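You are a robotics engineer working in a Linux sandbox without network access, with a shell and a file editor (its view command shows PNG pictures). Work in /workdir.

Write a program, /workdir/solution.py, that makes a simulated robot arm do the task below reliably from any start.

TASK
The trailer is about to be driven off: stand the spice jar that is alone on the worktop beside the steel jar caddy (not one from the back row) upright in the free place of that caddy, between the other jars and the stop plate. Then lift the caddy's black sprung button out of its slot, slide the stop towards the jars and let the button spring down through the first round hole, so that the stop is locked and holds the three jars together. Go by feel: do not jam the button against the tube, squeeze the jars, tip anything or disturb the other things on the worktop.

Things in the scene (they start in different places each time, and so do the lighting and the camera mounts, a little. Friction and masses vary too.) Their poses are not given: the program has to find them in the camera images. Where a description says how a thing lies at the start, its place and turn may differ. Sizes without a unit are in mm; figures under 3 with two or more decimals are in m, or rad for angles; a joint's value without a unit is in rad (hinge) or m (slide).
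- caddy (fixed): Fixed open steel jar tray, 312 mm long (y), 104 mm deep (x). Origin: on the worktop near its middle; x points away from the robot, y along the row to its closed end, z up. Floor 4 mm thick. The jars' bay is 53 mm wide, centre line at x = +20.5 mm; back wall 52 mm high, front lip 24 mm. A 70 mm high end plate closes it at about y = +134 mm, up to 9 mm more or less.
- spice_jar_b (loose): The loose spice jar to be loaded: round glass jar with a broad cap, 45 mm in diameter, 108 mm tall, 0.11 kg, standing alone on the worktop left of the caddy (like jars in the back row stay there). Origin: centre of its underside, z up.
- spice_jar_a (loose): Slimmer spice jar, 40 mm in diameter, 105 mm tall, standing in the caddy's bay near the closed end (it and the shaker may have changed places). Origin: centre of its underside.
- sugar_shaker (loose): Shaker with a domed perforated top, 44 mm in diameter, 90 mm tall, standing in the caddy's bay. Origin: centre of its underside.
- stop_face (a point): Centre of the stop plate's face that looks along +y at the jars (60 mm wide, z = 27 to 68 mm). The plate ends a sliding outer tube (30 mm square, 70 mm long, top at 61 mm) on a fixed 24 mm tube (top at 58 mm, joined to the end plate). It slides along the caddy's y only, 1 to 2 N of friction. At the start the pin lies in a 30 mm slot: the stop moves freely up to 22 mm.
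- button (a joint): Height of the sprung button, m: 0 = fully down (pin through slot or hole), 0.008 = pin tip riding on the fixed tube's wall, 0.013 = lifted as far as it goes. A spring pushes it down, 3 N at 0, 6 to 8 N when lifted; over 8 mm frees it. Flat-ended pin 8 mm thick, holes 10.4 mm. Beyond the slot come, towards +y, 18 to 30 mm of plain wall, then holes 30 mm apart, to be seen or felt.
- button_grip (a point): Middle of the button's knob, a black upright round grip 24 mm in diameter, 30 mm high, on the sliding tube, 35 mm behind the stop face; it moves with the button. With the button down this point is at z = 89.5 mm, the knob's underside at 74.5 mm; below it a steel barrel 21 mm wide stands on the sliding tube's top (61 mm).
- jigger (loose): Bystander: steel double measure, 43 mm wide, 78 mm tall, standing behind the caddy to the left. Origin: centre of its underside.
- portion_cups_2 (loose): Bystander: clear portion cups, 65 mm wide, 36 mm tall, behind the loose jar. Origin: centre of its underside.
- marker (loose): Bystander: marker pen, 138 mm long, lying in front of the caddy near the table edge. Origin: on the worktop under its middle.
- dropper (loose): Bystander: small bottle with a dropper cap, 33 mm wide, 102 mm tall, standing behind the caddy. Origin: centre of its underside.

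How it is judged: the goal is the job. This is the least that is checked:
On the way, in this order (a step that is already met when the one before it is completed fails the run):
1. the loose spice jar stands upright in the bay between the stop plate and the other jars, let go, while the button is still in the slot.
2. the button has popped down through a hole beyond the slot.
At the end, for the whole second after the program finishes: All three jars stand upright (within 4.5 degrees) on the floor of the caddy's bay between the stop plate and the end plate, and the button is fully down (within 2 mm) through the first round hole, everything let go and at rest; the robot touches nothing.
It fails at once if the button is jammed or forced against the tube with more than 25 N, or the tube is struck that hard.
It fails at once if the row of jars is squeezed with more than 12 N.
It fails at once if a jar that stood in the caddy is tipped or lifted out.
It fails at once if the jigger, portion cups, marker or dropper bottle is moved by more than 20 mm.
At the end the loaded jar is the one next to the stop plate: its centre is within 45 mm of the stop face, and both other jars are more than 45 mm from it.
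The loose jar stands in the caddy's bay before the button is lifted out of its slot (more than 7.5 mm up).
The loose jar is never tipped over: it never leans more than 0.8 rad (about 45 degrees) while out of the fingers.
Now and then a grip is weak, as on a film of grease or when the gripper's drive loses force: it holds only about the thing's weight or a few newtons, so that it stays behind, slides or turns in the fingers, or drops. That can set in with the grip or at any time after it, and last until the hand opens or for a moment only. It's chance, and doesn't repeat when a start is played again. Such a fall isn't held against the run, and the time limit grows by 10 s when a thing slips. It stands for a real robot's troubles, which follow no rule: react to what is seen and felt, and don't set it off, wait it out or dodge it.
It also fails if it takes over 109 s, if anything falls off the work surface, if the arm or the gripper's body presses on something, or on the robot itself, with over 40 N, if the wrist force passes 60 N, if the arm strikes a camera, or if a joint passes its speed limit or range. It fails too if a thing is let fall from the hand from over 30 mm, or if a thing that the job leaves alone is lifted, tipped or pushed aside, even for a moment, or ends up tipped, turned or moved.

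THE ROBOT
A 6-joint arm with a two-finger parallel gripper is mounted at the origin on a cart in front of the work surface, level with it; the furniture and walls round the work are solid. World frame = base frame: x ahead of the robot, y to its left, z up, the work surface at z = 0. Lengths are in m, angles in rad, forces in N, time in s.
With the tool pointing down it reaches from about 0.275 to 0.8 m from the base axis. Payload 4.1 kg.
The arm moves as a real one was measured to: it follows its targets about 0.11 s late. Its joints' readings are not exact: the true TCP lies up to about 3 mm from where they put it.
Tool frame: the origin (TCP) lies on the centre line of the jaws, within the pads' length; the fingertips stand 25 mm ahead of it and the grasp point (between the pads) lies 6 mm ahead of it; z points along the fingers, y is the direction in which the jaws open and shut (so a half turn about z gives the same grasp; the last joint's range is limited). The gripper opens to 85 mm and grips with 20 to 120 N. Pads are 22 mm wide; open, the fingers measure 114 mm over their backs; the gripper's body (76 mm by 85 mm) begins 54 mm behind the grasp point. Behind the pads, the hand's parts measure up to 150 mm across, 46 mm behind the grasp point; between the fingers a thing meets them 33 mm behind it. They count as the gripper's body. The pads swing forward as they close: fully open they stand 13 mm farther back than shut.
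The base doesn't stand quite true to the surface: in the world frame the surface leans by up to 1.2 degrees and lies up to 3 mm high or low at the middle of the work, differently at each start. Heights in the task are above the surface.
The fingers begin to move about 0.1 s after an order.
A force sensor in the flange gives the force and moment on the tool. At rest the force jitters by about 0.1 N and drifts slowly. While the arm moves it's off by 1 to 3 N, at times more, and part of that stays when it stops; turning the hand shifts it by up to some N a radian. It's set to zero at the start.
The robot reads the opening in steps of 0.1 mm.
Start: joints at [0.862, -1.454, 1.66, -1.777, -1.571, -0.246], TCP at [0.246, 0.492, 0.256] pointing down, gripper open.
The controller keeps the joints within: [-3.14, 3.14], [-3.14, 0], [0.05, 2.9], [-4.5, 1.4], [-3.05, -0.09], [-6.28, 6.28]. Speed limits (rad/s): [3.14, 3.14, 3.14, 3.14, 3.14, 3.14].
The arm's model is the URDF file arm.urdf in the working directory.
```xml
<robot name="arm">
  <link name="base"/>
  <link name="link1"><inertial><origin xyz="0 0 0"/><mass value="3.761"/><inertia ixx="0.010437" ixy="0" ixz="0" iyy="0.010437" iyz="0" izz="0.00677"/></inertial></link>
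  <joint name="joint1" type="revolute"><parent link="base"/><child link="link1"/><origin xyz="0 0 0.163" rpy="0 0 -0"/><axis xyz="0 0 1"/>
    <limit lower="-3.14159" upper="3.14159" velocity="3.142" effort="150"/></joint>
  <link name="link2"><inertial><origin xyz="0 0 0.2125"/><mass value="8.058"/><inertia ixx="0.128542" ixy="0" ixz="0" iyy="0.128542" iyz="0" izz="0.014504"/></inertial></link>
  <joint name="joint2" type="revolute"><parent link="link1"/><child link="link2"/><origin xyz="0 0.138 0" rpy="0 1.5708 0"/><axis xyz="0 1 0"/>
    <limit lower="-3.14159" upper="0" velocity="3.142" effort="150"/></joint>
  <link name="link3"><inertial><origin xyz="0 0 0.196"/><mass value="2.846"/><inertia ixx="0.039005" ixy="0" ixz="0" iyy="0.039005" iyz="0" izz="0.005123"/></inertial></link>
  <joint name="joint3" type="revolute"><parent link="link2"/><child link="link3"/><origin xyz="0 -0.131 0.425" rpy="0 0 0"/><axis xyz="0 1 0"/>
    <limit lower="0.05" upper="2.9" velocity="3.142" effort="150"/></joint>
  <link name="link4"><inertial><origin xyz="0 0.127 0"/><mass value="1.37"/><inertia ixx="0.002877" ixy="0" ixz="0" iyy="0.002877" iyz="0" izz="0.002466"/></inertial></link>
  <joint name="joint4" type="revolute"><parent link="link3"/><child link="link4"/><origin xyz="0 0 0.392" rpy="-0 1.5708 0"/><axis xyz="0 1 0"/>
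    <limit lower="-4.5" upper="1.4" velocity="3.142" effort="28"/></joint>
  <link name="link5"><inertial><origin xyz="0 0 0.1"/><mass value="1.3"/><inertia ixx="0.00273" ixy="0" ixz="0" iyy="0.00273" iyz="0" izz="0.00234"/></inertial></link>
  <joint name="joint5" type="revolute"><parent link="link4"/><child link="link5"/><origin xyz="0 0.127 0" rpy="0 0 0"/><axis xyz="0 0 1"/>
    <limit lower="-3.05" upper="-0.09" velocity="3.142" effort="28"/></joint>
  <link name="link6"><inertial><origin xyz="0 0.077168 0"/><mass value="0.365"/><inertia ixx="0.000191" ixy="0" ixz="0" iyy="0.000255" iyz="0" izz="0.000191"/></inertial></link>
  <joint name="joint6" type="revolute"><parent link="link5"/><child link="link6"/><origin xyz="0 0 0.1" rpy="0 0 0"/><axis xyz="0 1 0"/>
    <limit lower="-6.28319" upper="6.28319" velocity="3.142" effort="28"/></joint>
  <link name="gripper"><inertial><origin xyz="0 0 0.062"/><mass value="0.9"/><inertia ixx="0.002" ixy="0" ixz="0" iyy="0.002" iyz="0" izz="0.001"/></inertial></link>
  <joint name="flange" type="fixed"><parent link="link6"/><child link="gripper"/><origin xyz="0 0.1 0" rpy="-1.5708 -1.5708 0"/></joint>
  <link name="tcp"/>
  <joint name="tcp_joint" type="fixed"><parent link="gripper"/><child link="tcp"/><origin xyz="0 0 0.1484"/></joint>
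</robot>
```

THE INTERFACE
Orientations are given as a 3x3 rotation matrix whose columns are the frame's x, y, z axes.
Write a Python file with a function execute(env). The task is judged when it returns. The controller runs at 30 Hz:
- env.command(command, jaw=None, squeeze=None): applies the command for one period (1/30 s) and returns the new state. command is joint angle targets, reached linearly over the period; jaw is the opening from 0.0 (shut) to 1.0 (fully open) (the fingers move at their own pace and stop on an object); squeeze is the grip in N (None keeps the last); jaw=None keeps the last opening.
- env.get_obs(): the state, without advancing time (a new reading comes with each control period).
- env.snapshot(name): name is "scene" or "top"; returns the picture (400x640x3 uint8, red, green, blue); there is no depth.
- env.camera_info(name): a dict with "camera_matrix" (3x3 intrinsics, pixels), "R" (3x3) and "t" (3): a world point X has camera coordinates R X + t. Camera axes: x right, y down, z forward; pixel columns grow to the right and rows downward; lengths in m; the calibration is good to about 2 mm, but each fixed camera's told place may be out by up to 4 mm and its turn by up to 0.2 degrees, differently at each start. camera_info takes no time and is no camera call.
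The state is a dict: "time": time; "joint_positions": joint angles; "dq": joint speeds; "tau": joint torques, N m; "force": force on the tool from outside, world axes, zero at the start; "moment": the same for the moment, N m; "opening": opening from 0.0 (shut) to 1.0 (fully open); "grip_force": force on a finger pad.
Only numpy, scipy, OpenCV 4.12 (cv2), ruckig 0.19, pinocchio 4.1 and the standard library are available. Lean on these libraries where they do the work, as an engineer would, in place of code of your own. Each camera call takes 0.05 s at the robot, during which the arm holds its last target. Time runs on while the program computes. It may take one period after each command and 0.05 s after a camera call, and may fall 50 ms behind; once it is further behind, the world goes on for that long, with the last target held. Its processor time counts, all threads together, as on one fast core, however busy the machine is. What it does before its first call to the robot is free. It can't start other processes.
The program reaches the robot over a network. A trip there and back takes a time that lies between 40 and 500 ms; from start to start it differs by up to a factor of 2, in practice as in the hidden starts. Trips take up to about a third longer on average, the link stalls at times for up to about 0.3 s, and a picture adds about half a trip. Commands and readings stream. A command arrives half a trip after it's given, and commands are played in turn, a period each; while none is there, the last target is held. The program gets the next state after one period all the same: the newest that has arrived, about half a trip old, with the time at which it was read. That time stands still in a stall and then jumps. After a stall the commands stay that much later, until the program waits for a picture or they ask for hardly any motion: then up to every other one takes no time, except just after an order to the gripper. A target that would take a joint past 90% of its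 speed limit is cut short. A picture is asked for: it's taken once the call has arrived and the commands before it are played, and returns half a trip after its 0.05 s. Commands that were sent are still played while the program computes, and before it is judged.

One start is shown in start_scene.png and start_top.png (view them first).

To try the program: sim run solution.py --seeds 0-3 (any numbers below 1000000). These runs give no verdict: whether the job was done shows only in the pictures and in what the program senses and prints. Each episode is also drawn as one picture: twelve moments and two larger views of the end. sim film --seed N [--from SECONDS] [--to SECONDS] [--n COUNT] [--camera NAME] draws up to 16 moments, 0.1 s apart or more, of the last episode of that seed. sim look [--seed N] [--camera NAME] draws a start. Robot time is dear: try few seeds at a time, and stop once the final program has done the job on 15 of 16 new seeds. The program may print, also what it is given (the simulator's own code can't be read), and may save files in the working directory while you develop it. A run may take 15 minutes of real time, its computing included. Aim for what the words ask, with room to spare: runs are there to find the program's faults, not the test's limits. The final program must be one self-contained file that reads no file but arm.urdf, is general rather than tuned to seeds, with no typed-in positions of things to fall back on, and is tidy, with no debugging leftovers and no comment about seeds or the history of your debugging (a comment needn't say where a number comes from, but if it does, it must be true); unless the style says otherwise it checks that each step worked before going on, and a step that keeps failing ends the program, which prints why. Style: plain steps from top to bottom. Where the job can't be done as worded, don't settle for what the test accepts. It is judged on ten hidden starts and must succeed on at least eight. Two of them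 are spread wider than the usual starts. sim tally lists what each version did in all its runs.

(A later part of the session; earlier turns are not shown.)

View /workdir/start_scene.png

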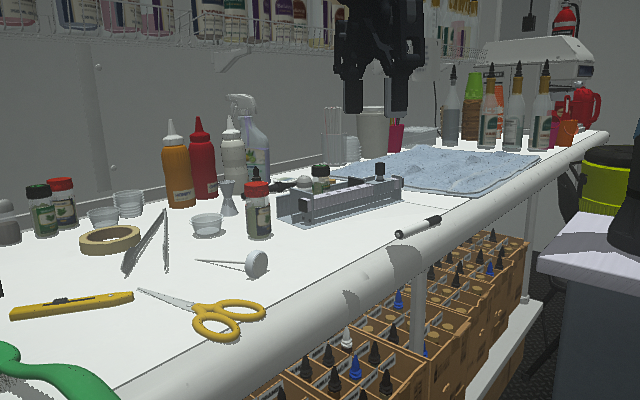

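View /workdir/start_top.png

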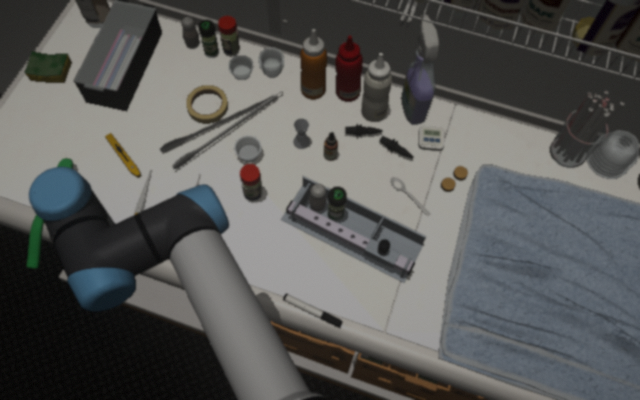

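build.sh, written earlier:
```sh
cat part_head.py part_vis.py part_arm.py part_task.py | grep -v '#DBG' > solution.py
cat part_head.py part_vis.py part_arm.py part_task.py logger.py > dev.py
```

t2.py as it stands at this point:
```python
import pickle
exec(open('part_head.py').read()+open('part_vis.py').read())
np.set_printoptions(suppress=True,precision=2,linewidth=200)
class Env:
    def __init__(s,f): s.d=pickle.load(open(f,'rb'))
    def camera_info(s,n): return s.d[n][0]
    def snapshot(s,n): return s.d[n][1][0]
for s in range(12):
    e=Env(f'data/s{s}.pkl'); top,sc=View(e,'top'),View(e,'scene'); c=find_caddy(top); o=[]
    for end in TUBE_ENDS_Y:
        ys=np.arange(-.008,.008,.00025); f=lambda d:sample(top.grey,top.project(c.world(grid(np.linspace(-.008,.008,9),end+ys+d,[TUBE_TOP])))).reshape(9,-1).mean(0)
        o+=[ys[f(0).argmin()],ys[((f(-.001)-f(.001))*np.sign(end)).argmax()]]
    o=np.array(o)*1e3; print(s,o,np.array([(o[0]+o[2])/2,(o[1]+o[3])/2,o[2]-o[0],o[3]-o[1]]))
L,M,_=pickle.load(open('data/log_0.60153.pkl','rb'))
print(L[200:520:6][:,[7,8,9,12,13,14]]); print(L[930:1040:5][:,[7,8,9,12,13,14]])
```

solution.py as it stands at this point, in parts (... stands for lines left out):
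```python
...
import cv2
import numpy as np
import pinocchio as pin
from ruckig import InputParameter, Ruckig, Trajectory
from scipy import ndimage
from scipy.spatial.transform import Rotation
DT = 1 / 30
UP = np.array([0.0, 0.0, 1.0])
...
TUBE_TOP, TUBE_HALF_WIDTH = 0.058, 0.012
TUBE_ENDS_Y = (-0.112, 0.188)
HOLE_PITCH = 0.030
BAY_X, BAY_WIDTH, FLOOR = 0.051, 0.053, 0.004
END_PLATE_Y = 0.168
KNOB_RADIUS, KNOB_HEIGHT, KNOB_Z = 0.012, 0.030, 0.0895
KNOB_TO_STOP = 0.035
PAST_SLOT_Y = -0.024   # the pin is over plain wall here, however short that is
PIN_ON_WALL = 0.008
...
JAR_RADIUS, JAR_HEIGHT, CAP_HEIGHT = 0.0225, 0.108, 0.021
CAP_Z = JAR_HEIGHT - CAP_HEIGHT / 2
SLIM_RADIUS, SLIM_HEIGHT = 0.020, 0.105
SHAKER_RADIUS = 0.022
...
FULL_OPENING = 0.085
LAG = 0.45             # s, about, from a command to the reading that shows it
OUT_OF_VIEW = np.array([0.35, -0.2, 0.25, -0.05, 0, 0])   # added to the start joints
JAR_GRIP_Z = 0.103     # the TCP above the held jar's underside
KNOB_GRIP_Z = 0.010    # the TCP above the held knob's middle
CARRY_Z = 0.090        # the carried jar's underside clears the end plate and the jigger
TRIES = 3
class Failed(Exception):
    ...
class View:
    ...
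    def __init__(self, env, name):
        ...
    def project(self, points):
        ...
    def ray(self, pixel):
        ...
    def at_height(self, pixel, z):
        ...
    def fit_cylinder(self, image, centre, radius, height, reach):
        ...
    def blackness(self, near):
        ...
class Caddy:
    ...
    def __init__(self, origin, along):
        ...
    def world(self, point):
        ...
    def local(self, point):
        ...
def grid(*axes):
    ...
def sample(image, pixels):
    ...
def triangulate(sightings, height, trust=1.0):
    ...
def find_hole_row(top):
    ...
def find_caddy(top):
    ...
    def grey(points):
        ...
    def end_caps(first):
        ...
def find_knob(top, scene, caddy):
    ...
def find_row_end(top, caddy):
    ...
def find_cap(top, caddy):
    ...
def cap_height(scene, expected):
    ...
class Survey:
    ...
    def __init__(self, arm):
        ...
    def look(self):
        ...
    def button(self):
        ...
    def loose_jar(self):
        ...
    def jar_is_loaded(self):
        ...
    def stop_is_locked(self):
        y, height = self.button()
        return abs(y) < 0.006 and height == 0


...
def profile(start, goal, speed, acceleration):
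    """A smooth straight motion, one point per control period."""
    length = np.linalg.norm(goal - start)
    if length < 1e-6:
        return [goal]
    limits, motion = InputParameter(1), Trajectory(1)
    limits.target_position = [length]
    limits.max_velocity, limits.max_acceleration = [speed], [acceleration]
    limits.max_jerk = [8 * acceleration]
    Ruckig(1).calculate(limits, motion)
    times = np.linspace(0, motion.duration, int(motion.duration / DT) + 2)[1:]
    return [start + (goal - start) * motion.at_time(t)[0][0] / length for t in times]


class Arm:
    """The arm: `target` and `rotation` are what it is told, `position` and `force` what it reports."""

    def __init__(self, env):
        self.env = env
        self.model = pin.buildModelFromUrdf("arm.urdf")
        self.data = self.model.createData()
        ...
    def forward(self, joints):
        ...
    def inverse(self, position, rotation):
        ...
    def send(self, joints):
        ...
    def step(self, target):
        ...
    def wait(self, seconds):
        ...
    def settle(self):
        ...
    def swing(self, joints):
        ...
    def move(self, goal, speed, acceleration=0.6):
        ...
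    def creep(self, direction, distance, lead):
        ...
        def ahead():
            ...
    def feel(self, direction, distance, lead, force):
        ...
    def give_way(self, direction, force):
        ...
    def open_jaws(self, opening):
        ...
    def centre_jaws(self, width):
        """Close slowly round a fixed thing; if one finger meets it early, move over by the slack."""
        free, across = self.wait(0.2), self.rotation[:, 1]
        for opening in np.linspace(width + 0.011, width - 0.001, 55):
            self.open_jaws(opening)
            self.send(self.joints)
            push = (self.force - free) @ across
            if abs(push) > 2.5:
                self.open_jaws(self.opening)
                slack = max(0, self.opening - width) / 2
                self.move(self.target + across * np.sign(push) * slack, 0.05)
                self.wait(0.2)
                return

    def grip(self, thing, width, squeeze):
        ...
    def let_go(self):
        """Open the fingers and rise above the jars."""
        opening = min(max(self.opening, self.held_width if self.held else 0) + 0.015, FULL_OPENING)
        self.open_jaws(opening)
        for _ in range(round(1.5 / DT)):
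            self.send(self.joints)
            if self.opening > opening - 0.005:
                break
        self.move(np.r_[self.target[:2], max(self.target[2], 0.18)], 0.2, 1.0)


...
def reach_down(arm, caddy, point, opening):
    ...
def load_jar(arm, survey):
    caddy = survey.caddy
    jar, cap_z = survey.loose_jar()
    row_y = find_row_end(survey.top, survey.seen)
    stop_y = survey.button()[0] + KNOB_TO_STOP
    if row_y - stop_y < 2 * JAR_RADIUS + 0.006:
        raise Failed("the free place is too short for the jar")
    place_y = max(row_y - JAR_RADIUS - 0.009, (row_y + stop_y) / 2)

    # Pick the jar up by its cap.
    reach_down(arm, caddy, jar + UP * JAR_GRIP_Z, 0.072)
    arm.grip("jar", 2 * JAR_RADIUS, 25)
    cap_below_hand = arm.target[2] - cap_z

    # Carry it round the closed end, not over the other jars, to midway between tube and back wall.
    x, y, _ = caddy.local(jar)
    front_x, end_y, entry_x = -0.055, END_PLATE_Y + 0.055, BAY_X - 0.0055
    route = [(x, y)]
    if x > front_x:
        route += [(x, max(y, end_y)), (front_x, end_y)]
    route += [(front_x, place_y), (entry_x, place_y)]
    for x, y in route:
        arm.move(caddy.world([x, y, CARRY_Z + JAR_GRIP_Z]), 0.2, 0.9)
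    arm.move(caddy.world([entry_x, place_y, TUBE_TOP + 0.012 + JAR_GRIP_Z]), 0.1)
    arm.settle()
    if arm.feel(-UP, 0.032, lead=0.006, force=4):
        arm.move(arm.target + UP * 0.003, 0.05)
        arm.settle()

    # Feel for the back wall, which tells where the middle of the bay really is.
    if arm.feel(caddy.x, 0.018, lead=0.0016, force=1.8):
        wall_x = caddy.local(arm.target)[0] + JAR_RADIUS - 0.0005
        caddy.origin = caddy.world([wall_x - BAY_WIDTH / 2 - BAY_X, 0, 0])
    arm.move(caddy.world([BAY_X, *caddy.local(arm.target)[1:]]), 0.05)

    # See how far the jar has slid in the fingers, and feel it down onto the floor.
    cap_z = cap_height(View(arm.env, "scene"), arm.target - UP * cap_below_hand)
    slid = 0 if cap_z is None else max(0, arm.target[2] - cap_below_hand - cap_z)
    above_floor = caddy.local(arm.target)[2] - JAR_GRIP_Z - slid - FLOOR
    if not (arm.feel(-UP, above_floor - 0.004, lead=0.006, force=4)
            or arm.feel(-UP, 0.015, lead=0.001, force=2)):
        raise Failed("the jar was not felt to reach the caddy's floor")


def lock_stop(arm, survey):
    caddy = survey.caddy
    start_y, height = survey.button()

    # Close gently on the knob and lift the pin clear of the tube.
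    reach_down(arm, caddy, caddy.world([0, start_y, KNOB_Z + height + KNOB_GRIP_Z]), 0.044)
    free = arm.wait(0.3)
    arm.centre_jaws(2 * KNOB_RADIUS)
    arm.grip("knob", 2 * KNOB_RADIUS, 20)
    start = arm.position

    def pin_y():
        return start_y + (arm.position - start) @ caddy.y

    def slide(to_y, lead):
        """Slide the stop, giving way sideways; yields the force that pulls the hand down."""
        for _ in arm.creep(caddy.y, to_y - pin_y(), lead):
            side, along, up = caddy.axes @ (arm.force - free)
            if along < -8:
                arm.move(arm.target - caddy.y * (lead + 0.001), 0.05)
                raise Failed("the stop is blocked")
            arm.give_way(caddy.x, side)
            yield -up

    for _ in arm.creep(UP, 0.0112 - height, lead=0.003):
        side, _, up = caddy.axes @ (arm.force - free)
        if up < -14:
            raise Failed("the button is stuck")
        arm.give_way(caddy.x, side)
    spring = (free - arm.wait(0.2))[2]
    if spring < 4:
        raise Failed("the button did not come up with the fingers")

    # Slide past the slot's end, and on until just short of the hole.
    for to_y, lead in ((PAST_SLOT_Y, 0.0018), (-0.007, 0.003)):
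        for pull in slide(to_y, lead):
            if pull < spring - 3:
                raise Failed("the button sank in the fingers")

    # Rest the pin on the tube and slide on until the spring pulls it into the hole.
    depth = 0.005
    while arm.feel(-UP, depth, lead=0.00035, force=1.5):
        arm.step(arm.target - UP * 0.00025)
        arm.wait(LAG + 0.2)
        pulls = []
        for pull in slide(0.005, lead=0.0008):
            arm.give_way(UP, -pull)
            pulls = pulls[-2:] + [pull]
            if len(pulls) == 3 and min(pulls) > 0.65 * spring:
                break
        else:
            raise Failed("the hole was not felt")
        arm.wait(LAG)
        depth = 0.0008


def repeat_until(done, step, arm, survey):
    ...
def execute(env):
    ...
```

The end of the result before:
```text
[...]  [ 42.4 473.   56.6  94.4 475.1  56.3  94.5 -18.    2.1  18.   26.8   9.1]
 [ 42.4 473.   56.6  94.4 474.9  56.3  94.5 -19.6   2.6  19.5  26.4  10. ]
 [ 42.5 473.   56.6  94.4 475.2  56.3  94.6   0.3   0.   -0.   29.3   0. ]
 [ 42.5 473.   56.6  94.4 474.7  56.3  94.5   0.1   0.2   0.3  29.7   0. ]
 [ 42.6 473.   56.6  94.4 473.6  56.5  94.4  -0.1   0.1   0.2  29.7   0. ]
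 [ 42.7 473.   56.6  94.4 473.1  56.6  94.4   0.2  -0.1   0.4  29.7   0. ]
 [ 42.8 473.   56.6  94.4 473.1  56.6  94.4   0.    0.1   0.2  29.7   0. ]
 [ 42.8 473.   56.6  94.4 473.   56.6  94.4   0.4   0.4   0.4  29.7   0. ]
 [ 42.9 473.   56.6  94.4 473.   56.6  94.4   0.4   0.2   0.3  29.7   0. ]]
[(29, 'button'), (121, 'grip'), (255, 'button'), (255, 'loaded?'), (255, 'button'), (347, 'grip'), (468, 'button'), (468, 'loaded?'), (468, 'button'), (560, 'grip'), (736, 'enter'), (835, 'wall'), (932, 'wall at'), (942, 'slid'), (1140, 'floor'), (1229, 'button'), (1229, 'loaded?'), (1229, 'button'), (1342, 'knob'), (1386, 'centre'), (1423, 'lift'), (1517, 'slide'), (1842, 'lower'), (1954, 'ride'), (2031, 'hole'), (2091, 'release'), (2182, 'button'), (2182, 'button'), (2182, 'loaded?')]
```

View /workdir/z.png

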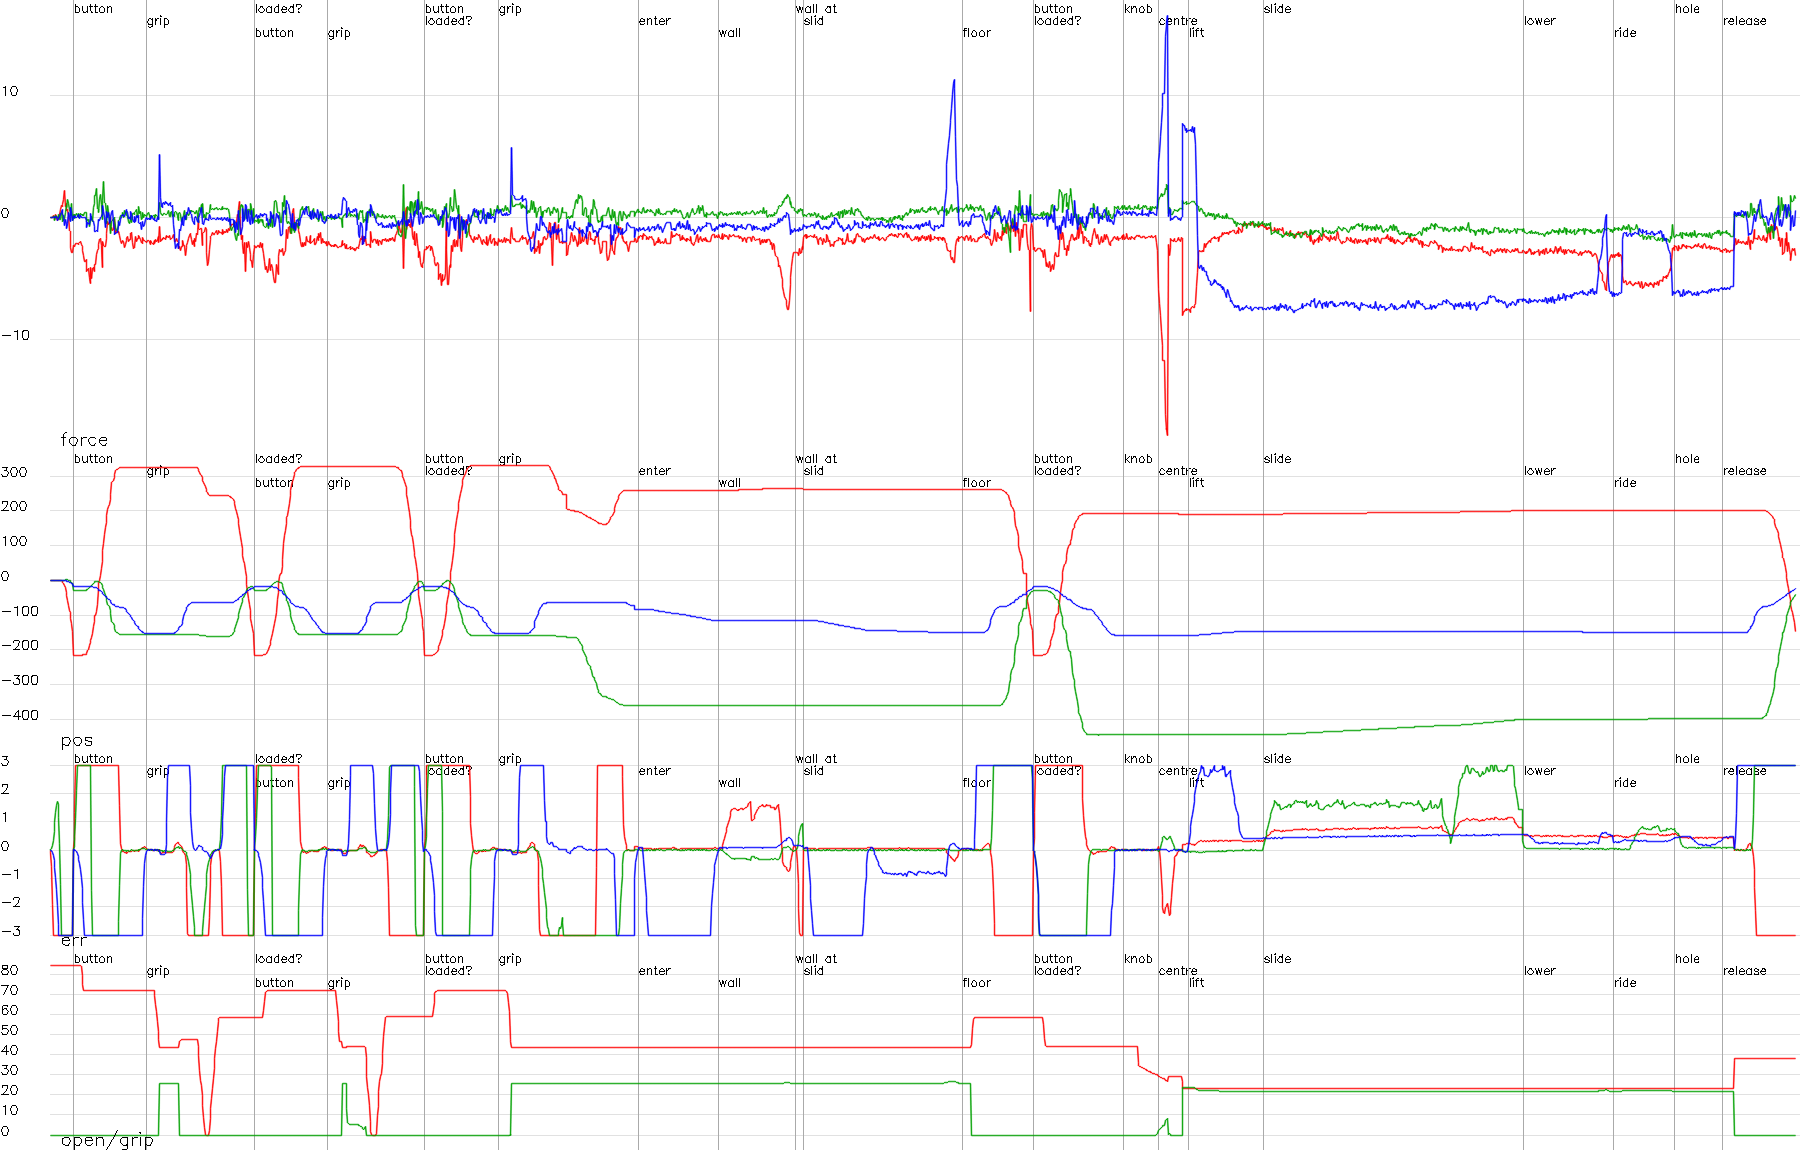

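```bash
cd /workdir; python3 - <<'E'
def rep(f,*prs):
    s=open(f).read()
    for a,b in prs:
        assert s.count(a)==1,a
        s=s.replace(a,b)
    open(f,'w').write(s)
rep('part_arm.py',('np.linspace(width + 0.011, width - 0.001, 55)','np.linspace(width + 0.009, width, 90)'),
('"""The arm: `target` and `rotation` are what it is told, `position` and `force` what it reports."""','"""`target` and `rotation` are what the arm is told, `position` and `force` what it reports."""'),
('''        opening = min(max(self.opening, self.held_width if self.held else 0) + 0.015, FULL_OPENING)
''','''        opening = min((self.held_width if self.held else self.opening) + 0.015, FULL_OPENING)
'''))
rep('part_vis.py',('abs(y) < 0.006','abs(y) < HOLE_PITCH / 3'))
rep('part_head.py',('TRIES = 3','JAR_SQUEEZE, KNOB_SQUEEZE = 25, 20\nTRIES = 4'))
rep('part_task.py',('2 * JAR_RADIUS, 25)','2 * JAR_RADIUS, JAR_SQUEEZE)'),('2 * KNOB_RADIUS, 20)','2 * KNOB_RADIUS, KNOB_SQUEEZE)'),
('# Pick the jar up by its cap.','# Pick the jar up by its cap, and set it back if the grip feels weak.'),
('''    cap_below_hand = arm.target[2] - cap_z
''','''    cap_below_hand = arm.target[2] - cap_z
    arm.move(arm.target + UP * 0.008, 0.05)
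    arm.settle()
    if arm.state["grip_force"] < 0.65 * JAR_SQUEEZE:
        arm.feel(-UP, 0.008, lead=0.0015, force=2)
        raise Failed("the grip on the jar is weak")
'''),('(-0.007, 0.003)','(-0.0075, 0.003)'),
('''force=4):
        arm.move(arm.target + UP * 0.003''','''force=4):   # a jar that has slid may meet the lip
        arm.move(arm.target + UP * 0.003'''))
E
sh build.sh; sed -n '/^class Arm/,$p' solution.py; grep -c 'mark(' solution.py; sim run solution.py --seeds 100-107
```

```text
class Arm:
    """`target` and `rotation` are what the arm is told, `position` and `force` what it reports."""

    def __init__(self, env):
        self.env = env
        self.model = pin.buildModelFromUrdf("arm.urdf")
        self.data = self.model.createData()
        self.tcp = self.model.getFrameId("tcp")
        self.state = env.get_obs()
        self.joints = np.array(self.state["joint_positions"])
        self.jaw, self.squeeze = 1.0, None
        self.held, self.held_width = None, None
        self.send(self.joints)

    def forward(self, joints):
        pin.framesForwardKinematics(self.model, self.data, np.asarray(joints))
        pose = self.data.oMf[self.tcp]
        return pose.translation.copy(), pose.rotation.copy()

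    def inverse(self, position, rotation):
        joints = self.joints.copy()
        for _ in range(50):
            p, r = self.forward(joints)
            error = np.r_[position - p, pin.log3(rotation @ r.T)]
            if np.abs(error).max() < 1e-6:
                return joints
            jacobian = pin.computeFrameJacobian(self.model, self.data, joints, self.tcp,
                                                pin.LOCAL_WORLD_ALIGNED)
            step = np.linalg.solve(jacobian, error)
            joints += step * min(1, 0.2 / np.abs(step).max())
        raise Failed("a place is out of the arm's reach")

    def send(self, joints):
        before = self.state["time"]
        self.state = self.env.command(joints, jaw=self.jaw, squeeze=self.squeeze)
        self.fresh = self.state["time"] > before
        self.joints = joints
        self.target, self.rotation = self.forward(joints)
        self.position = self.forward(self.state["joint_positions"])[0]
        self.force = np.asarray(self.state["force"])
        self.opening = self.state["opening"] * FULL_OPENING
        if self.held and self.opening < self.held_width - 0.003:
            raise Failed(f"the {self.held} slipped out of the fingers")

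    def step(self, target):
        self.send(self.inverse(target, self.rotation))

    def wait(self, seconds):
        """Hold still; returns the mean force meanwhile."""
        forces = []
        for _ in range(round(seconds / DT)):
            self.send(self.joints)
            forces.append(self.force)
        return np.mean(forces, axis=0)

    def settle(self):
        """Hold still until the readings have caught up with the commands."""
        for _ in range(round(1.5 / DT)):
            self.send(self.joints)
            if (self.fresh and np.linalg.norm(self.position - self.target) < 0.0005
                    and np.abs(self.state["dq"]).max() < 0.01):
                break

    def swing(self, joints):
        for point in profile(self.joints, joints, 1.5, 3.0):
            self.send(point)

    def move(self, goal, speed, acceleration=0.6):
        for point in profile(self.target, goal, speed, acceleration):
            self.step(point)

    def creep(self, direction, distance, lead):
        """Advance from rest, yielding after each reading. The target runs only about `lead`
        ahead of the reported position, which bounds a contact's force however late the link is."""
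        def ahead():
            return (self.target - self.position) @ direction

        sag = ahead()
        while distance > 0:
            speed = lead / LAG * (1 if ahead() - sag < lead else 0.15)
            self.step(self.target + direction * min(speed * DT, distance))
            distance -= speed * DT
            yield
        for _ in range(round(2.5 * LAG / DT)):
            self.step(self.target)
            yield
            if ahead() - sag < min(0.0003, lead / 3):
                break

    def feel(self, direction, distance, lead, force):
        """Creep until something pushes back, and ease off to there. Tells whether anything did.
        The force is compared with that of the last two seconds, because the sensor drifts."""
        recent, width = [self.wait(0.2)] * 60, self.opening
        sag = self.target - self.position
        for _ in self.creep(direction, distance, lead):
            recent = recent[1:] + [self.force]
            pushed = (np.median(recent, axis=0) - self.force) @ direction > force
            pried_open = self.opening > width + 0.0006
            if pushed or pried_open:
                overrun = (self.target - self.position - sag) @ direction
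                self.move(self.target - direction * overrun, 0.05)
                self.wait(LAG)
                return True
        return False

    def give_way(self, direction, force):
        """Shift the next target a little so as to ease a force along a direction."""
        self.target = self.target + direction * np.clip(force, -10, 10) * 2.5e-5 * DT * self.fresh

    def open_jaws(self, opening):
        self.jaw, self.held = opening / FULL_OPENING, None

    def centre_jaws(self, width):
        """Close slowly round a fixed thing; if one finger meets it early, move over by the slack."""
        free, across = self.wait(0.2), self.rotation[:, 1]
        for opening in np.linspace(width + 0.009, width, 90):
            self.open_jaws(opening)
            self.send(self.joints)
            push = (self.force - free) @ across
            if abs(push) > 2.5:
                self.open_jaws(self.opening)
                slack = max(0, self.opening - width) / 2
                self.move(self.target + across * np.sign(push) * slack, 0.05)
                self.wait(0.2)
                return

    def grip(self, thing, width, squeeze):
        self.jaw, self.squeeze = 0.0, squeeze
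        for _ in range(round(1.8 / DT)):
            self.send(self.joints)
            if self.state["grip_force"] > 0.7 * squeeze:
                break
        self.wait(0.2)
        if abs(self.opening - width) > 0.005:
            raise Failed(f"the fingers did not close on the {thing}")
        self.held, self.held_width = thing, self.opening

    def let_go(self):
        """Open the fingers and rise above the jars."""
        opening = min((self.held_width if self.held else self.opening) + 0.015, FULL_OPENING)
        self.open_jaws(opening)
        for _ in range(round(1.5 / DT)):
            self.send(self.joints)
            if self.opening > opening - 0.005:
                break
        self.move(np.r_[self.target[:2], max(self.target[2], 0.18)], 0.2, 1.0)


# ---------------------------------------------------------------- the job

def reach_down(arm, caddy, point, opening):
    """Bring the open fingers down to a point, with the jaws across the caddy."""
    across = caddy.x if caddy.x @ arm.rotation[:, 1] > 0 else -caddy.x
    arm.open_jaws(opening)
    arm.swing(arm.inverse(point + UP * 0.075, np.c_[np.cross(UP, across), across, -UP]))
    arm.move(point, 0.1)
    arm.settle()


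def load_jar(arm, survey):
    caddy = survey.caddy
    jar, cap_z = survey.loose_jar()
    row_y = find_row_end(survey.top, survey.seen)
    stop_y = survey.button()[0] + KNOB_TO_STOP
    if row_y - stop_y < 2 * JAR_RADIUS + 0.006:
        raise Failed("the free place is too short for the jar")
    place_y = max(row_y - JAR_RADIUS - 0.009, (row_y + stop_y) / 2)

    # Pick the jar up by its cap, and set it back if the grip feels weak.
    reach_down(arm, caddy, jar + UP * JAR_GRIP_Z, 0.072)
    arm.grip("jar", 2 * JAR_RADIUS, JAR_SQUEEZE)
    cap_below_hand = arm.target[2] - cap_z
    arm.move(arm.target + UP * 0.008, 0.05)
    arm.settle()
    if arm.state["grip_force"] < 0.65 * JAR_SQUEEZE:
        arm.feel(-UP, 0.008, lead=0.0015, force=2)
        raise Failed("the grip on the jar is weak")

    # Carry it round the closed end, not over the other jars, to midway between tube and back wall.
    x, y, _ = caddy.local(jar)
    front_x, end_y, entry_x = -0.055, END_PLATE_Y + 0.055, BAY_X - 0.0055
    route = [(x, y)]
    if x > front_x:
        route += [(x, max(y, end_y)), (front_x, end_y)]
    route += [(front_x, place_y), (entry_x, place_y)]
    for x, y in route:
        arm.move(caddy.world([x, y, CARRY_Z + JAR_GRIP_Z]), 0.2, 0.9)
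    arm.move(caddy.world([entry_x, place_y, TUBE_TOP + 0.012 + JAR_GRIP_Z]), 0.1)
    arm.settle()
    if arm.feel(-UP, 0.032, lead=0.006, force=4):   # a jar that has slid may meet the lip
        arm.move(arm.target + UP * 0.003, 0.05)
        arm.settle()

    # Feel for the back wall, which tells where the middle of the bay really is.
    if arm.feel(caddy.x, 0.018, lead=0.0016, force=1.8):
        wall_x = caddy.local(arm.target)[0] + JAR_RADIUS - 0.0005
        caddy.origin = caddy.world([wall_x - BAY_WIDTH / 2 - BAY_X, 0, 0])
    arm.move(caddy.world([BAY_X, *caddy.local(arm.target)[1:]]), 0.05)

    # See how far the jar has slid in the fingers, and feel it down onto the floor.
    cap_z = cap_height(View(arm.env, "scene"), arm.target - UP * cap_below_hand)
    slid = 0 if cap_z is None else max(0, arm.target[2] - cap_below_hand - cap_z)
    above_floor = caddy.local(arm.target)[2] - JAR_GRIP_Z - slid - FLOOR
    if not (arm.feel(-UP, above_floor - 0.004, lead=0.006, force=4)
            or arm.feel(-UP, 0.015, lead=0.001, force=2)):
        raise Failed("the jar was not felt to reach the caddy's floor")


def lock_stop(arm, survey):
    caddy = survey.caddy
    start_y, height = survey.button()

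    # Close gently on the knob and lift the pin clear of the tube.
    reach_down(arm, caddy, caddy.world([0, start_y, KNOB_Z + height + KNOB_GRIP_Z]), 0.044)
    free = arm.wait(0.3)
    arm.centre_jaws(2 * KNOB_RADIUS)
    arm.grip("knob", 2 * KNOB_RADIUS, KNOB_SQUEEZE)
    start = arm.position

    def pin_y():
        return start_y + (arm.position - start) @ caddy.y

    def slide(to_y, lead):
        """Slide the stop, giving way sideways; yields the force that pulls the hand down."""
        for _ in arm.creep(caddy.y, to_y - pin_y(), lead):
            side, along, up = caddy.axes @ (arm.force - free)
            if along < -8:
                arm.move(arm.target - caddy.y * (lead + 0.001), 0.05)
                raise Failed("the stop is blocked")
            arm.give_way(caddy.x, side)
            yield -up

    for _ in arm.creep(UP, 0.0112 - height, lead=0.003):
        side, _, up = caddy.axes @ (arm.force - free)
        if up < -14:
            raise Failed("the button is stuck")
        arm.give_way(caddy.x, side)
    spring = (free - arm.wait(0.2))[2]
    if spring < 4:
        raise Failed("the button did not come up with the fingers")

    # Slide past the slot's end, and on until just short of the hole.
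    for to_y, lead in ((PAST_SLOT_Y, 0.0018), (-0.0075, 0.003)):
        for pull in slide(to_y, lead):
            if pull < spring - 3:
                raise Failed("the button sank in the fingers")

    # Rest the pin on the tube and slide on until the spring pulls it into the hole.
    depth = 0.005
    while arm.feel(-UP, depth, lead=0.00035, force=1.5):
        arm.step(arm.target - UP * 0.00025)
        arm.wait(LAG + 0.2)
        pulls = []
        for pull in slide(0.005, lead=0.0008):
            arm.give_way(UP, -pull)
            pulls = pulls[-2:] + [pull]
            if len(pulls) == 3 and min(pulls) > 0.65 * spring:
                break
        else:
            raise Failed("the hole was not felt")
        arm.wait(LAG)
        depth = 0.0008


def repeat_until(done, step, arm, survey):
    """Do a step, let go and look, until the cameras show that it has worked."""
    for _ in range(TRIES):
        try:
            step(arm, survey)
        except Failed as trouble:
            print(f"{step.__name__}: {trouble}")
        arm.let_go()
        survey.look()
        if done():
            return
    raise Failed(f"{step.__name__} did not work in {TRIES} tries")


def execute(env):
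    try:
        arm = Arm(env)
        survey = Survey(arm)
        repeat_until(survey.jar_is_loaded, load_jar, arm, survey)
        repeat_until(survey.stop_is_locked, lock_stop, arm, survey)
        if not survey.jar_is_loaded():
            raise Failed("the stop is locked, but the jar no longer stands in its place")
        print("Done: the jar is in the caddy and the stop is locked in the first hole.")
    except Failed as trouble:
        print(f"Stopped: {trouble}")
0
seed 100: ran (60.02 s)
  peaks (forces smoothed over 0.04 s; joint_speed as a share of its limit): {'wrist_N': 8.89, 'joint_speed': 0.34}
  printed:
    Done: the jar is in the caddy and the stop is locked in the first hole.
seed 101: ran (65.62 s)
  peaks (forces smoothed over 0.04 s; joint_speed as a share of its limit): {'wrist_N': 8.19, 'joint_speed': 0.35}
  printed:
    Done: the jar is in the caddy and the stop is locked in the first hole.
seed 102: ran (60.57 s)
  peaks (forces smoothed over 0.04 s; joint_speed as a share of its limit): {'wrist_N': 8.9, 'joint_speed': 0.33}
  printed:
    Done: the jar is in the caddy and the stop is locked in the first hole.
seed 103: ran (67.11 s)
  peaks (forces smoothed over 0.04 s; joint_speed as a share of its limit): {'wrist_N': 8.48, 'joint_speed': 0.37}
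  printed:
    Done: the jar is in the caddy and the stop is locked in the first hole.
seed 104: ran (62.63 s)
  peaks (forces smoothed over 0.04 s; joint_speed as a share of its limit): {'wrist_N': 9.08, 'joint_speed': 0.34}
  printed:
    Done: the jar is in the caddy and the stop is locked in the first hole.
seed 105: ran (68.97 s)
  peaks (forces smoothed over 0.04 s; joint_speed as a share of its limit): {'wrist_N': 9.96, 'joint_speed': 0.34}
  printed:
    Done: the jar is in the caddy and the stop is locked in the first hole.
seed 106: ran (87.83 s)
  peaks (forces smoothed over 0.04 s; joint_speed as a share of its limit): {'wrist_N': 8.64, 'joint_speed': 0.34}
  printed:
    load_jar: the grip on the jar is weak
    Done: the jar is in the caddy and the stop is locked in the first hole.
seed 107: ran (74.54 s)
  peaks (forces smoothed over 0.04 s; joint_speed as a share of its limit): {'wrist_N': 14.5, 'joint_speed': 0.35}
  printed:
    Done: the jar is in the caddy and the stop is locked in the first hole.
seed 100 drawn, picture: /workdir/pics/film_39_100.png
seed 101 drawn, picture: /workdir/pics/film_39_101.png
seed 102 drawn, picture: /workdir/pics/film_39_102.png
seed 103 drawn, picture: /workdir/pics/film_39_103.png
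seed 104 drawn, picture: /workdir/pics/film_39_104.png
seed 105 drawn, picture: /workdir/pics/film_39_105.png
seed 106 drawn, picture: /workdir/pics/film_39_106.png
seed 107 drawn, picture: /workdir/pics/film_39_107.png
8 run
```

```bash
cd /workdir; sed -i 's/    if x > front_x:/    if x > front_x and y > row_y:/' part_task.py; sh build.sh; grep -n 'x > front_x' solution.py; sim run solution.py --seeds 200-207 | tee f1.log | grep -v -e drawn -e printed:; sim run solution.py --seeds 208-215 | tee f2.log | grep -v -e drawn -e printed:
python3 - <<'E'
import re,cv2,numpy as np
fs=re.findall(r'picture: (\S+)',open('f1.log').read()+open('f2.log').read()); o=[]
for f in fs:
    im=cv2.imread(f); t=np.hstack([im[770:1070,190:480],im[780:1080,760:1080]]); cv2.putText(t,f[-7:-4],(5,20),0,.7,(0,0,255),2); o.append(t)
o+=[o[0]*0]*2
cv2.imwrite('z.png',np.vstack([np.hstack(o[i:i+3]) for i in range(0,18,3)]))
E
```

View /workdir/z.png

```text
497:    if x > front_x and y > row_y:
seed 200: ran (75.06 s)
  peaks (forces smoothed over 0.04 s; joint_speed as a share of its limit): {'wrist_N': 9.39, 'joint_speed': 0.33}
    Done: the jar is in the caddy and the stop is locked in the first hole.
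seed 201: ran (63.78 s)
  peaks (forces smoothed over 0.04 s; joint_speed as a share of its limit): {'wrist_N': 7.67, 'joint_speed': 0.34}
    Done: the jar is in the caddy and the stop is locked in the first hole.
seed 202: ran (63.78 s)
  peaks (forces smoothed over 0.04 s; joint_speed as a share of its limit): {'wrist_N': 8.24, 'joint_speed': 0.36}
    Done: the jar is in the caddy and the stop is locked in the first hole.
seed 203: ran (59.27 s)
  peaks (forces smoothed over 0.04 s; joint_speed as a share of its limit): {'wrist_N': 8.78, 'joint_speed': 0.33}
    Done: the jar is in the caddy and the stop is locked in the first hole.
seed 204: ran (72.4 s)
  peaks (forces smoothed over 0.04 s; joint_speed as a share of its limit): {'wrist_N': 9.29, 'joint_speed': 0.33}
    load_jar: the grip on the jar is weak
    Done: the jar is in the caddy and the stop is locked in the first hole.
seed 205: ran (75.26 s)
  peaks (forces smoothed over 0.04 s; joint_speed as a share of its limit): {'wrist_N': 12.87, 'joint_speed': 0.33}
    Done: the jar is in the caddy and the stop is locked in the first hole.
seed 206: ran (63.51 s)
  peaks (forces smoothed over 0.04 s; joint_speed as a share of its limit): {'wrist_N': 8.36, 'joint_speed': 0.33}
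    Done: the jar is in the caddy and the stop is locked in the first hole.
seed 207: ran (72.92 s)
  peaks (forces smoothed over 0.04 s; joint_speed as a share of its limit): {'wrist_N': 9.28, 'joint_speed': 0.35}
    Done: the jar is in the caddy and the stop is locked in the first hole.
8 run
seed 208: ran (62.69 s)
  peaks (forces smoothed over 0.04 s; joint_speed as a share of its limit): {'wrist_N': 7.5, 'joint_speed': 0.34}
    Done: the jar is in the caddy and the stop is locked in the first hole.
seed 209: ran (72.8 s)
  peaks (forces smoothed over 0.04 s; joint_speed as a share of its limit): {'wrist_N': 15.7, 'joint_speed': 0.35}
    Done: the jar is in the caddy and the stop is locked in the first hole.
seed 210: ran (59.73 s)
  peaks (forces smoothed over 0.04 s; joint_speed as a share of its limit): {'wrist_N': 10.08, 'joint_speed': 0.35}
    Done: the jar is in the caddy and the stop is locked in the first hole.
seed 211: ran (68.48 s)
  peaks (forces smoothed over 0.04 s; joint_speed as a share of its limit): {'wrist_N': 8.72, 'joint_speed': 0.35}
    Done: the jar is in the caddy and the stop is locked in the first hole.
seed 212: ran (69.96 s)
  peaks (forces smoothed over 0.04 s; joint_speed as a share of its limit): {'wrist_N': 9.23, 'joint_speed': 0.36}
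    Done: the jar is in the caddy and the stop is locked in the first hole.
seed 213: ran (63.71 s)
  peaks (forces smoothed over 0.04 s; joint_speed as a share of its limit): {'wrist_N': 10.51, 'joint_speed': 0.34}
    Done: the jar is in the caddy and the stop is locked in the first hole.
seed 214: ran (61.09 s)
  peaks (forces smoothed over 0.04 s; joint_speed as a share of its limit): {'wrist_N': 8.65, 'joint_speed': 0.37}
    Done: the jar is in the caddy and the stop is locked in the first hole.
seed 215: ran (87.32 s)
  peaks (forces smoothed over 0.04 s; joint_speed as a share of its limit): {'wrist_N': 9.41, 'joint_speed': 0.36}
    load_jar: the grip on the jar is weak
    load_jar: the grip on the jar is weak
    Done: the jar is in the caddy and the stop is locked in the first hole.
8 run
```

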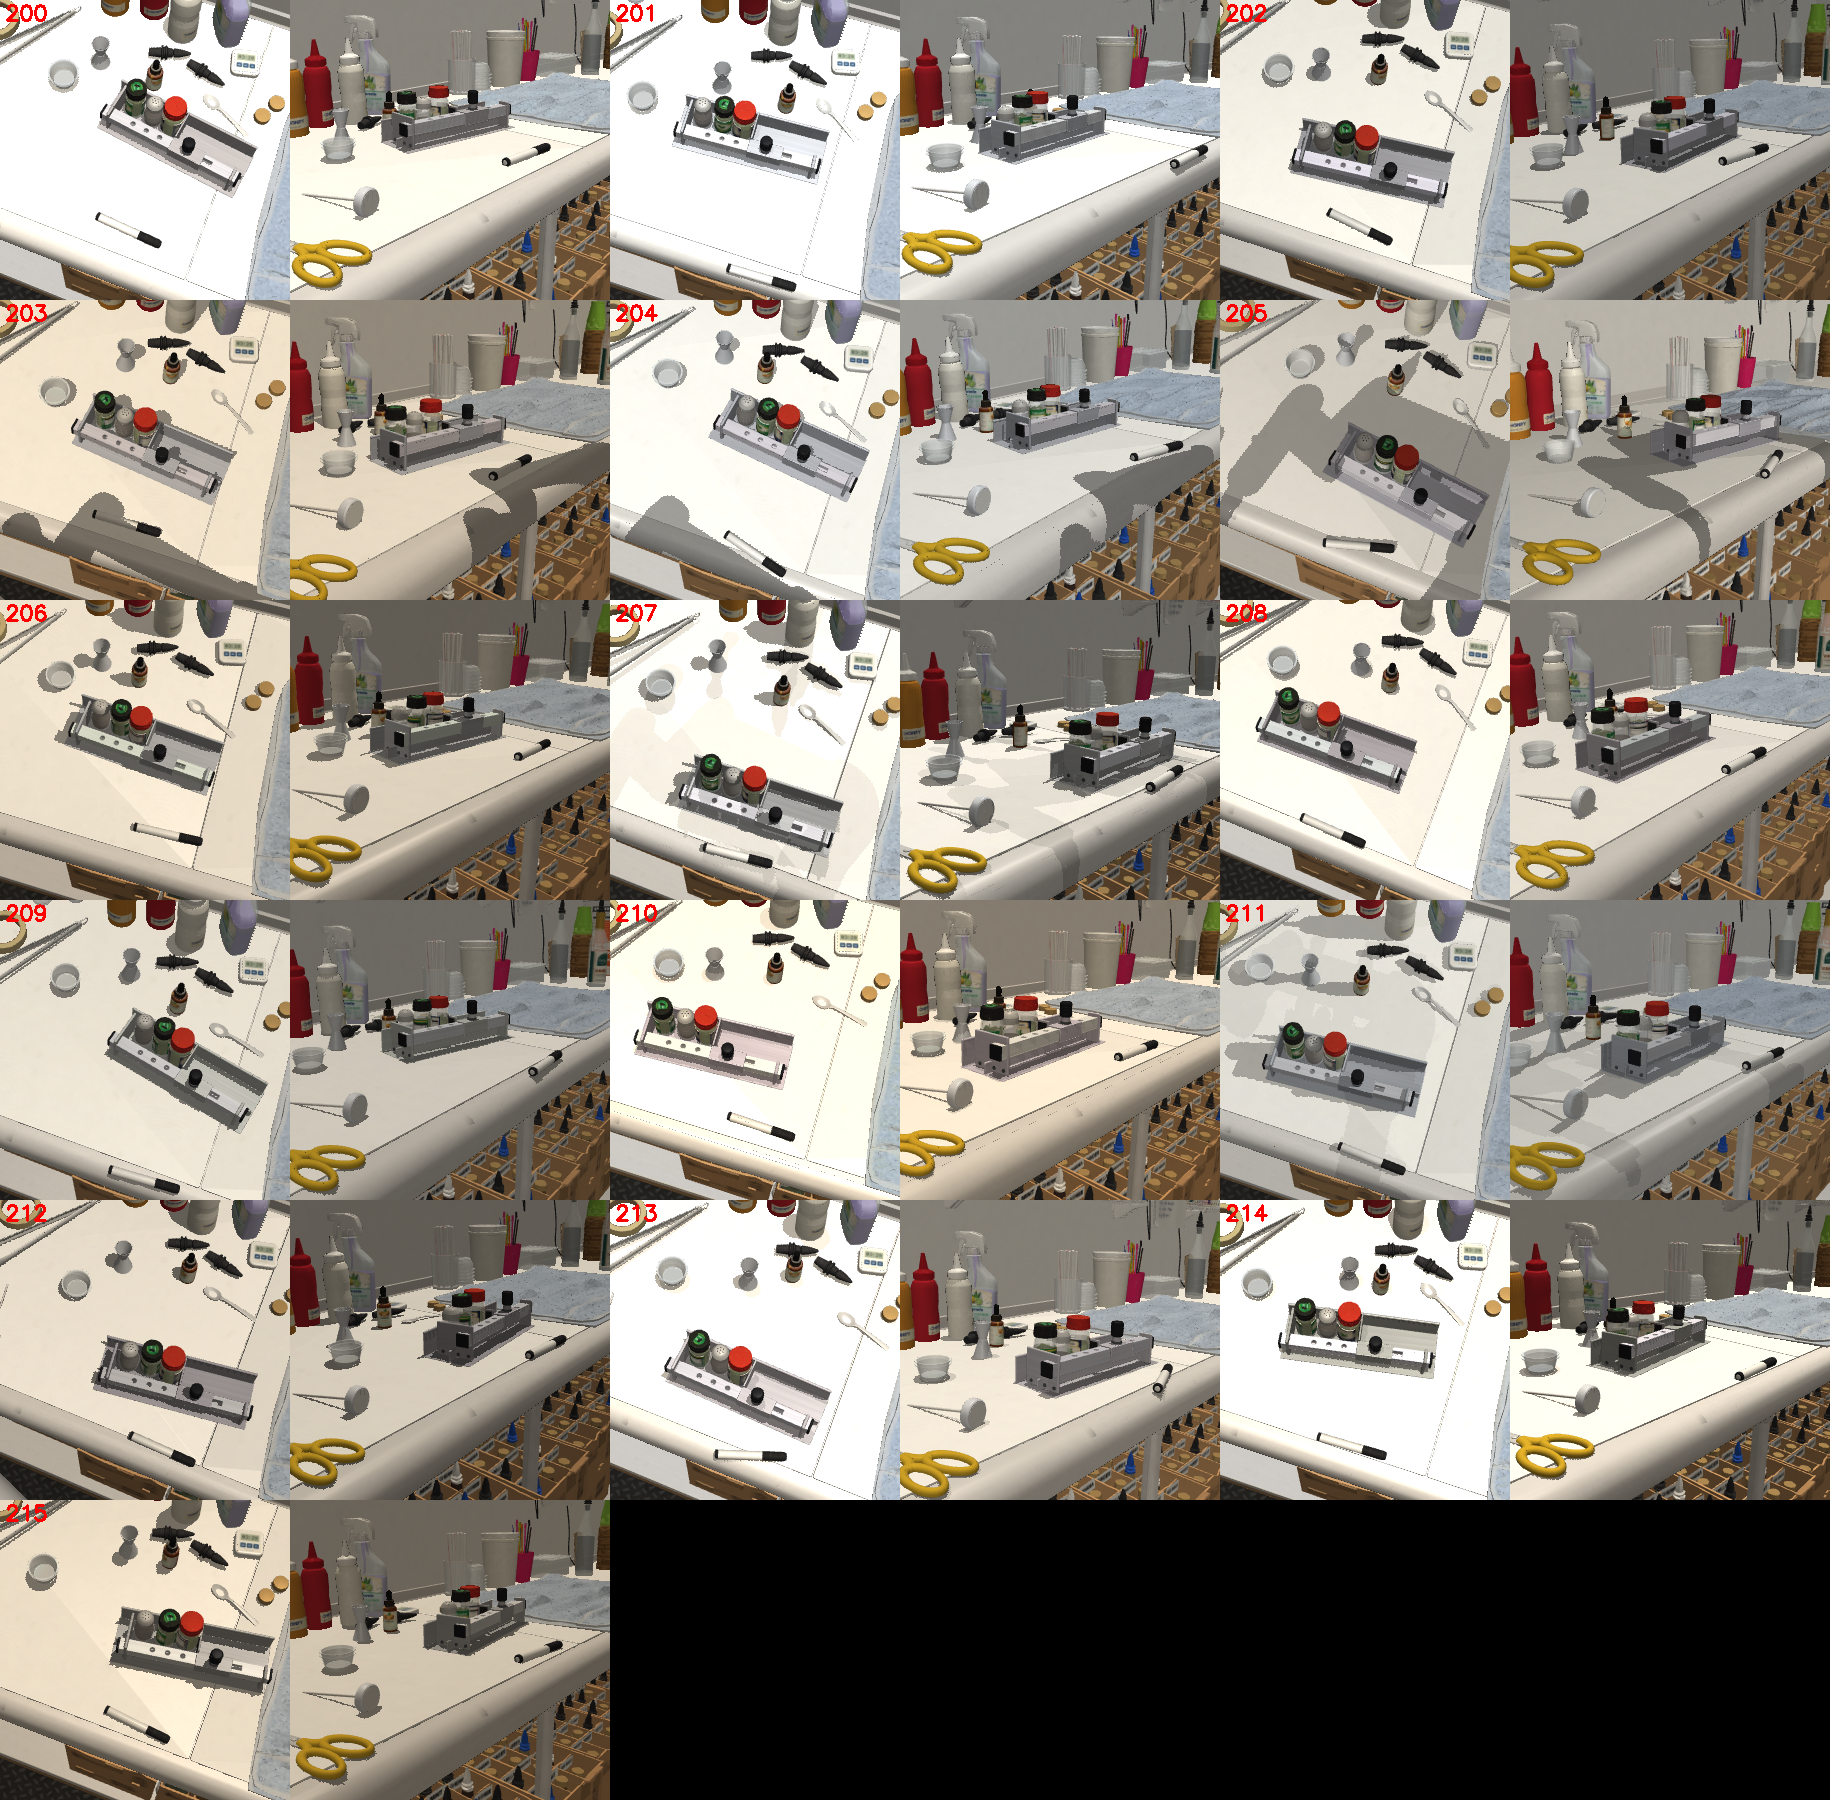

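```bash
cd /workdir; sim tally; grep -nEi 'DBG|mark\(|seed|pickle|open\(' solution.py; python3 -c "import solution; print('ok')"
```

```text
version 1, probe.py: 1 runs, on seeds 0; peak wrist force 0 N, highest fall 0 mm, largest shift of a thing to be left alone 0 mm
version 2, probe.py: 12 runs, on seeds 0-11; peak wrist force 4 N, highest fall 0 mm, largest shift of a thing to be left alone 0 mm
version 3, dev.py: 1 runs, on seeds 0; peak wrist force 28 N, highest fall 0 mm, largest shift of a thing to be left alone 0 mm
version 4, dev.py: 2 runs, on seeds 1-2; peak wrist force 13 N, highest fall 0 mm, largest shift of a thing to be left alone 0 mm
version 5, dev.py: 5 runs, on seeds 1,3-6; peak wrist force 16 N, highest fall 0 mm, largest shift of a thing to be left alone 0 mm
version 6, dev.py: 7 runs, on seeds 7-13; peak wrist force 12 N, highest fall 0 mm, largest shift of a thing to be left alone 0 mm
version 7, dev_inj.py: 3 runs, on seeds 0-2; peak wrist force 30 N, highest fall 13 mm, largest shift of a thing to be left alone 0 mm
version 8, solution.py: 8 runs, on seeds 100-107; peak wrist force 14 N, highest fall 0 mm, largest shift of a thing to be left alone 0 mm
version 9, solution.py as it stands: 16 runs, on seeds 200-215; peak wrist force 16 N, highest fall 0 mm, largest shift of a thing to be left alone 0 mm
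ok
```

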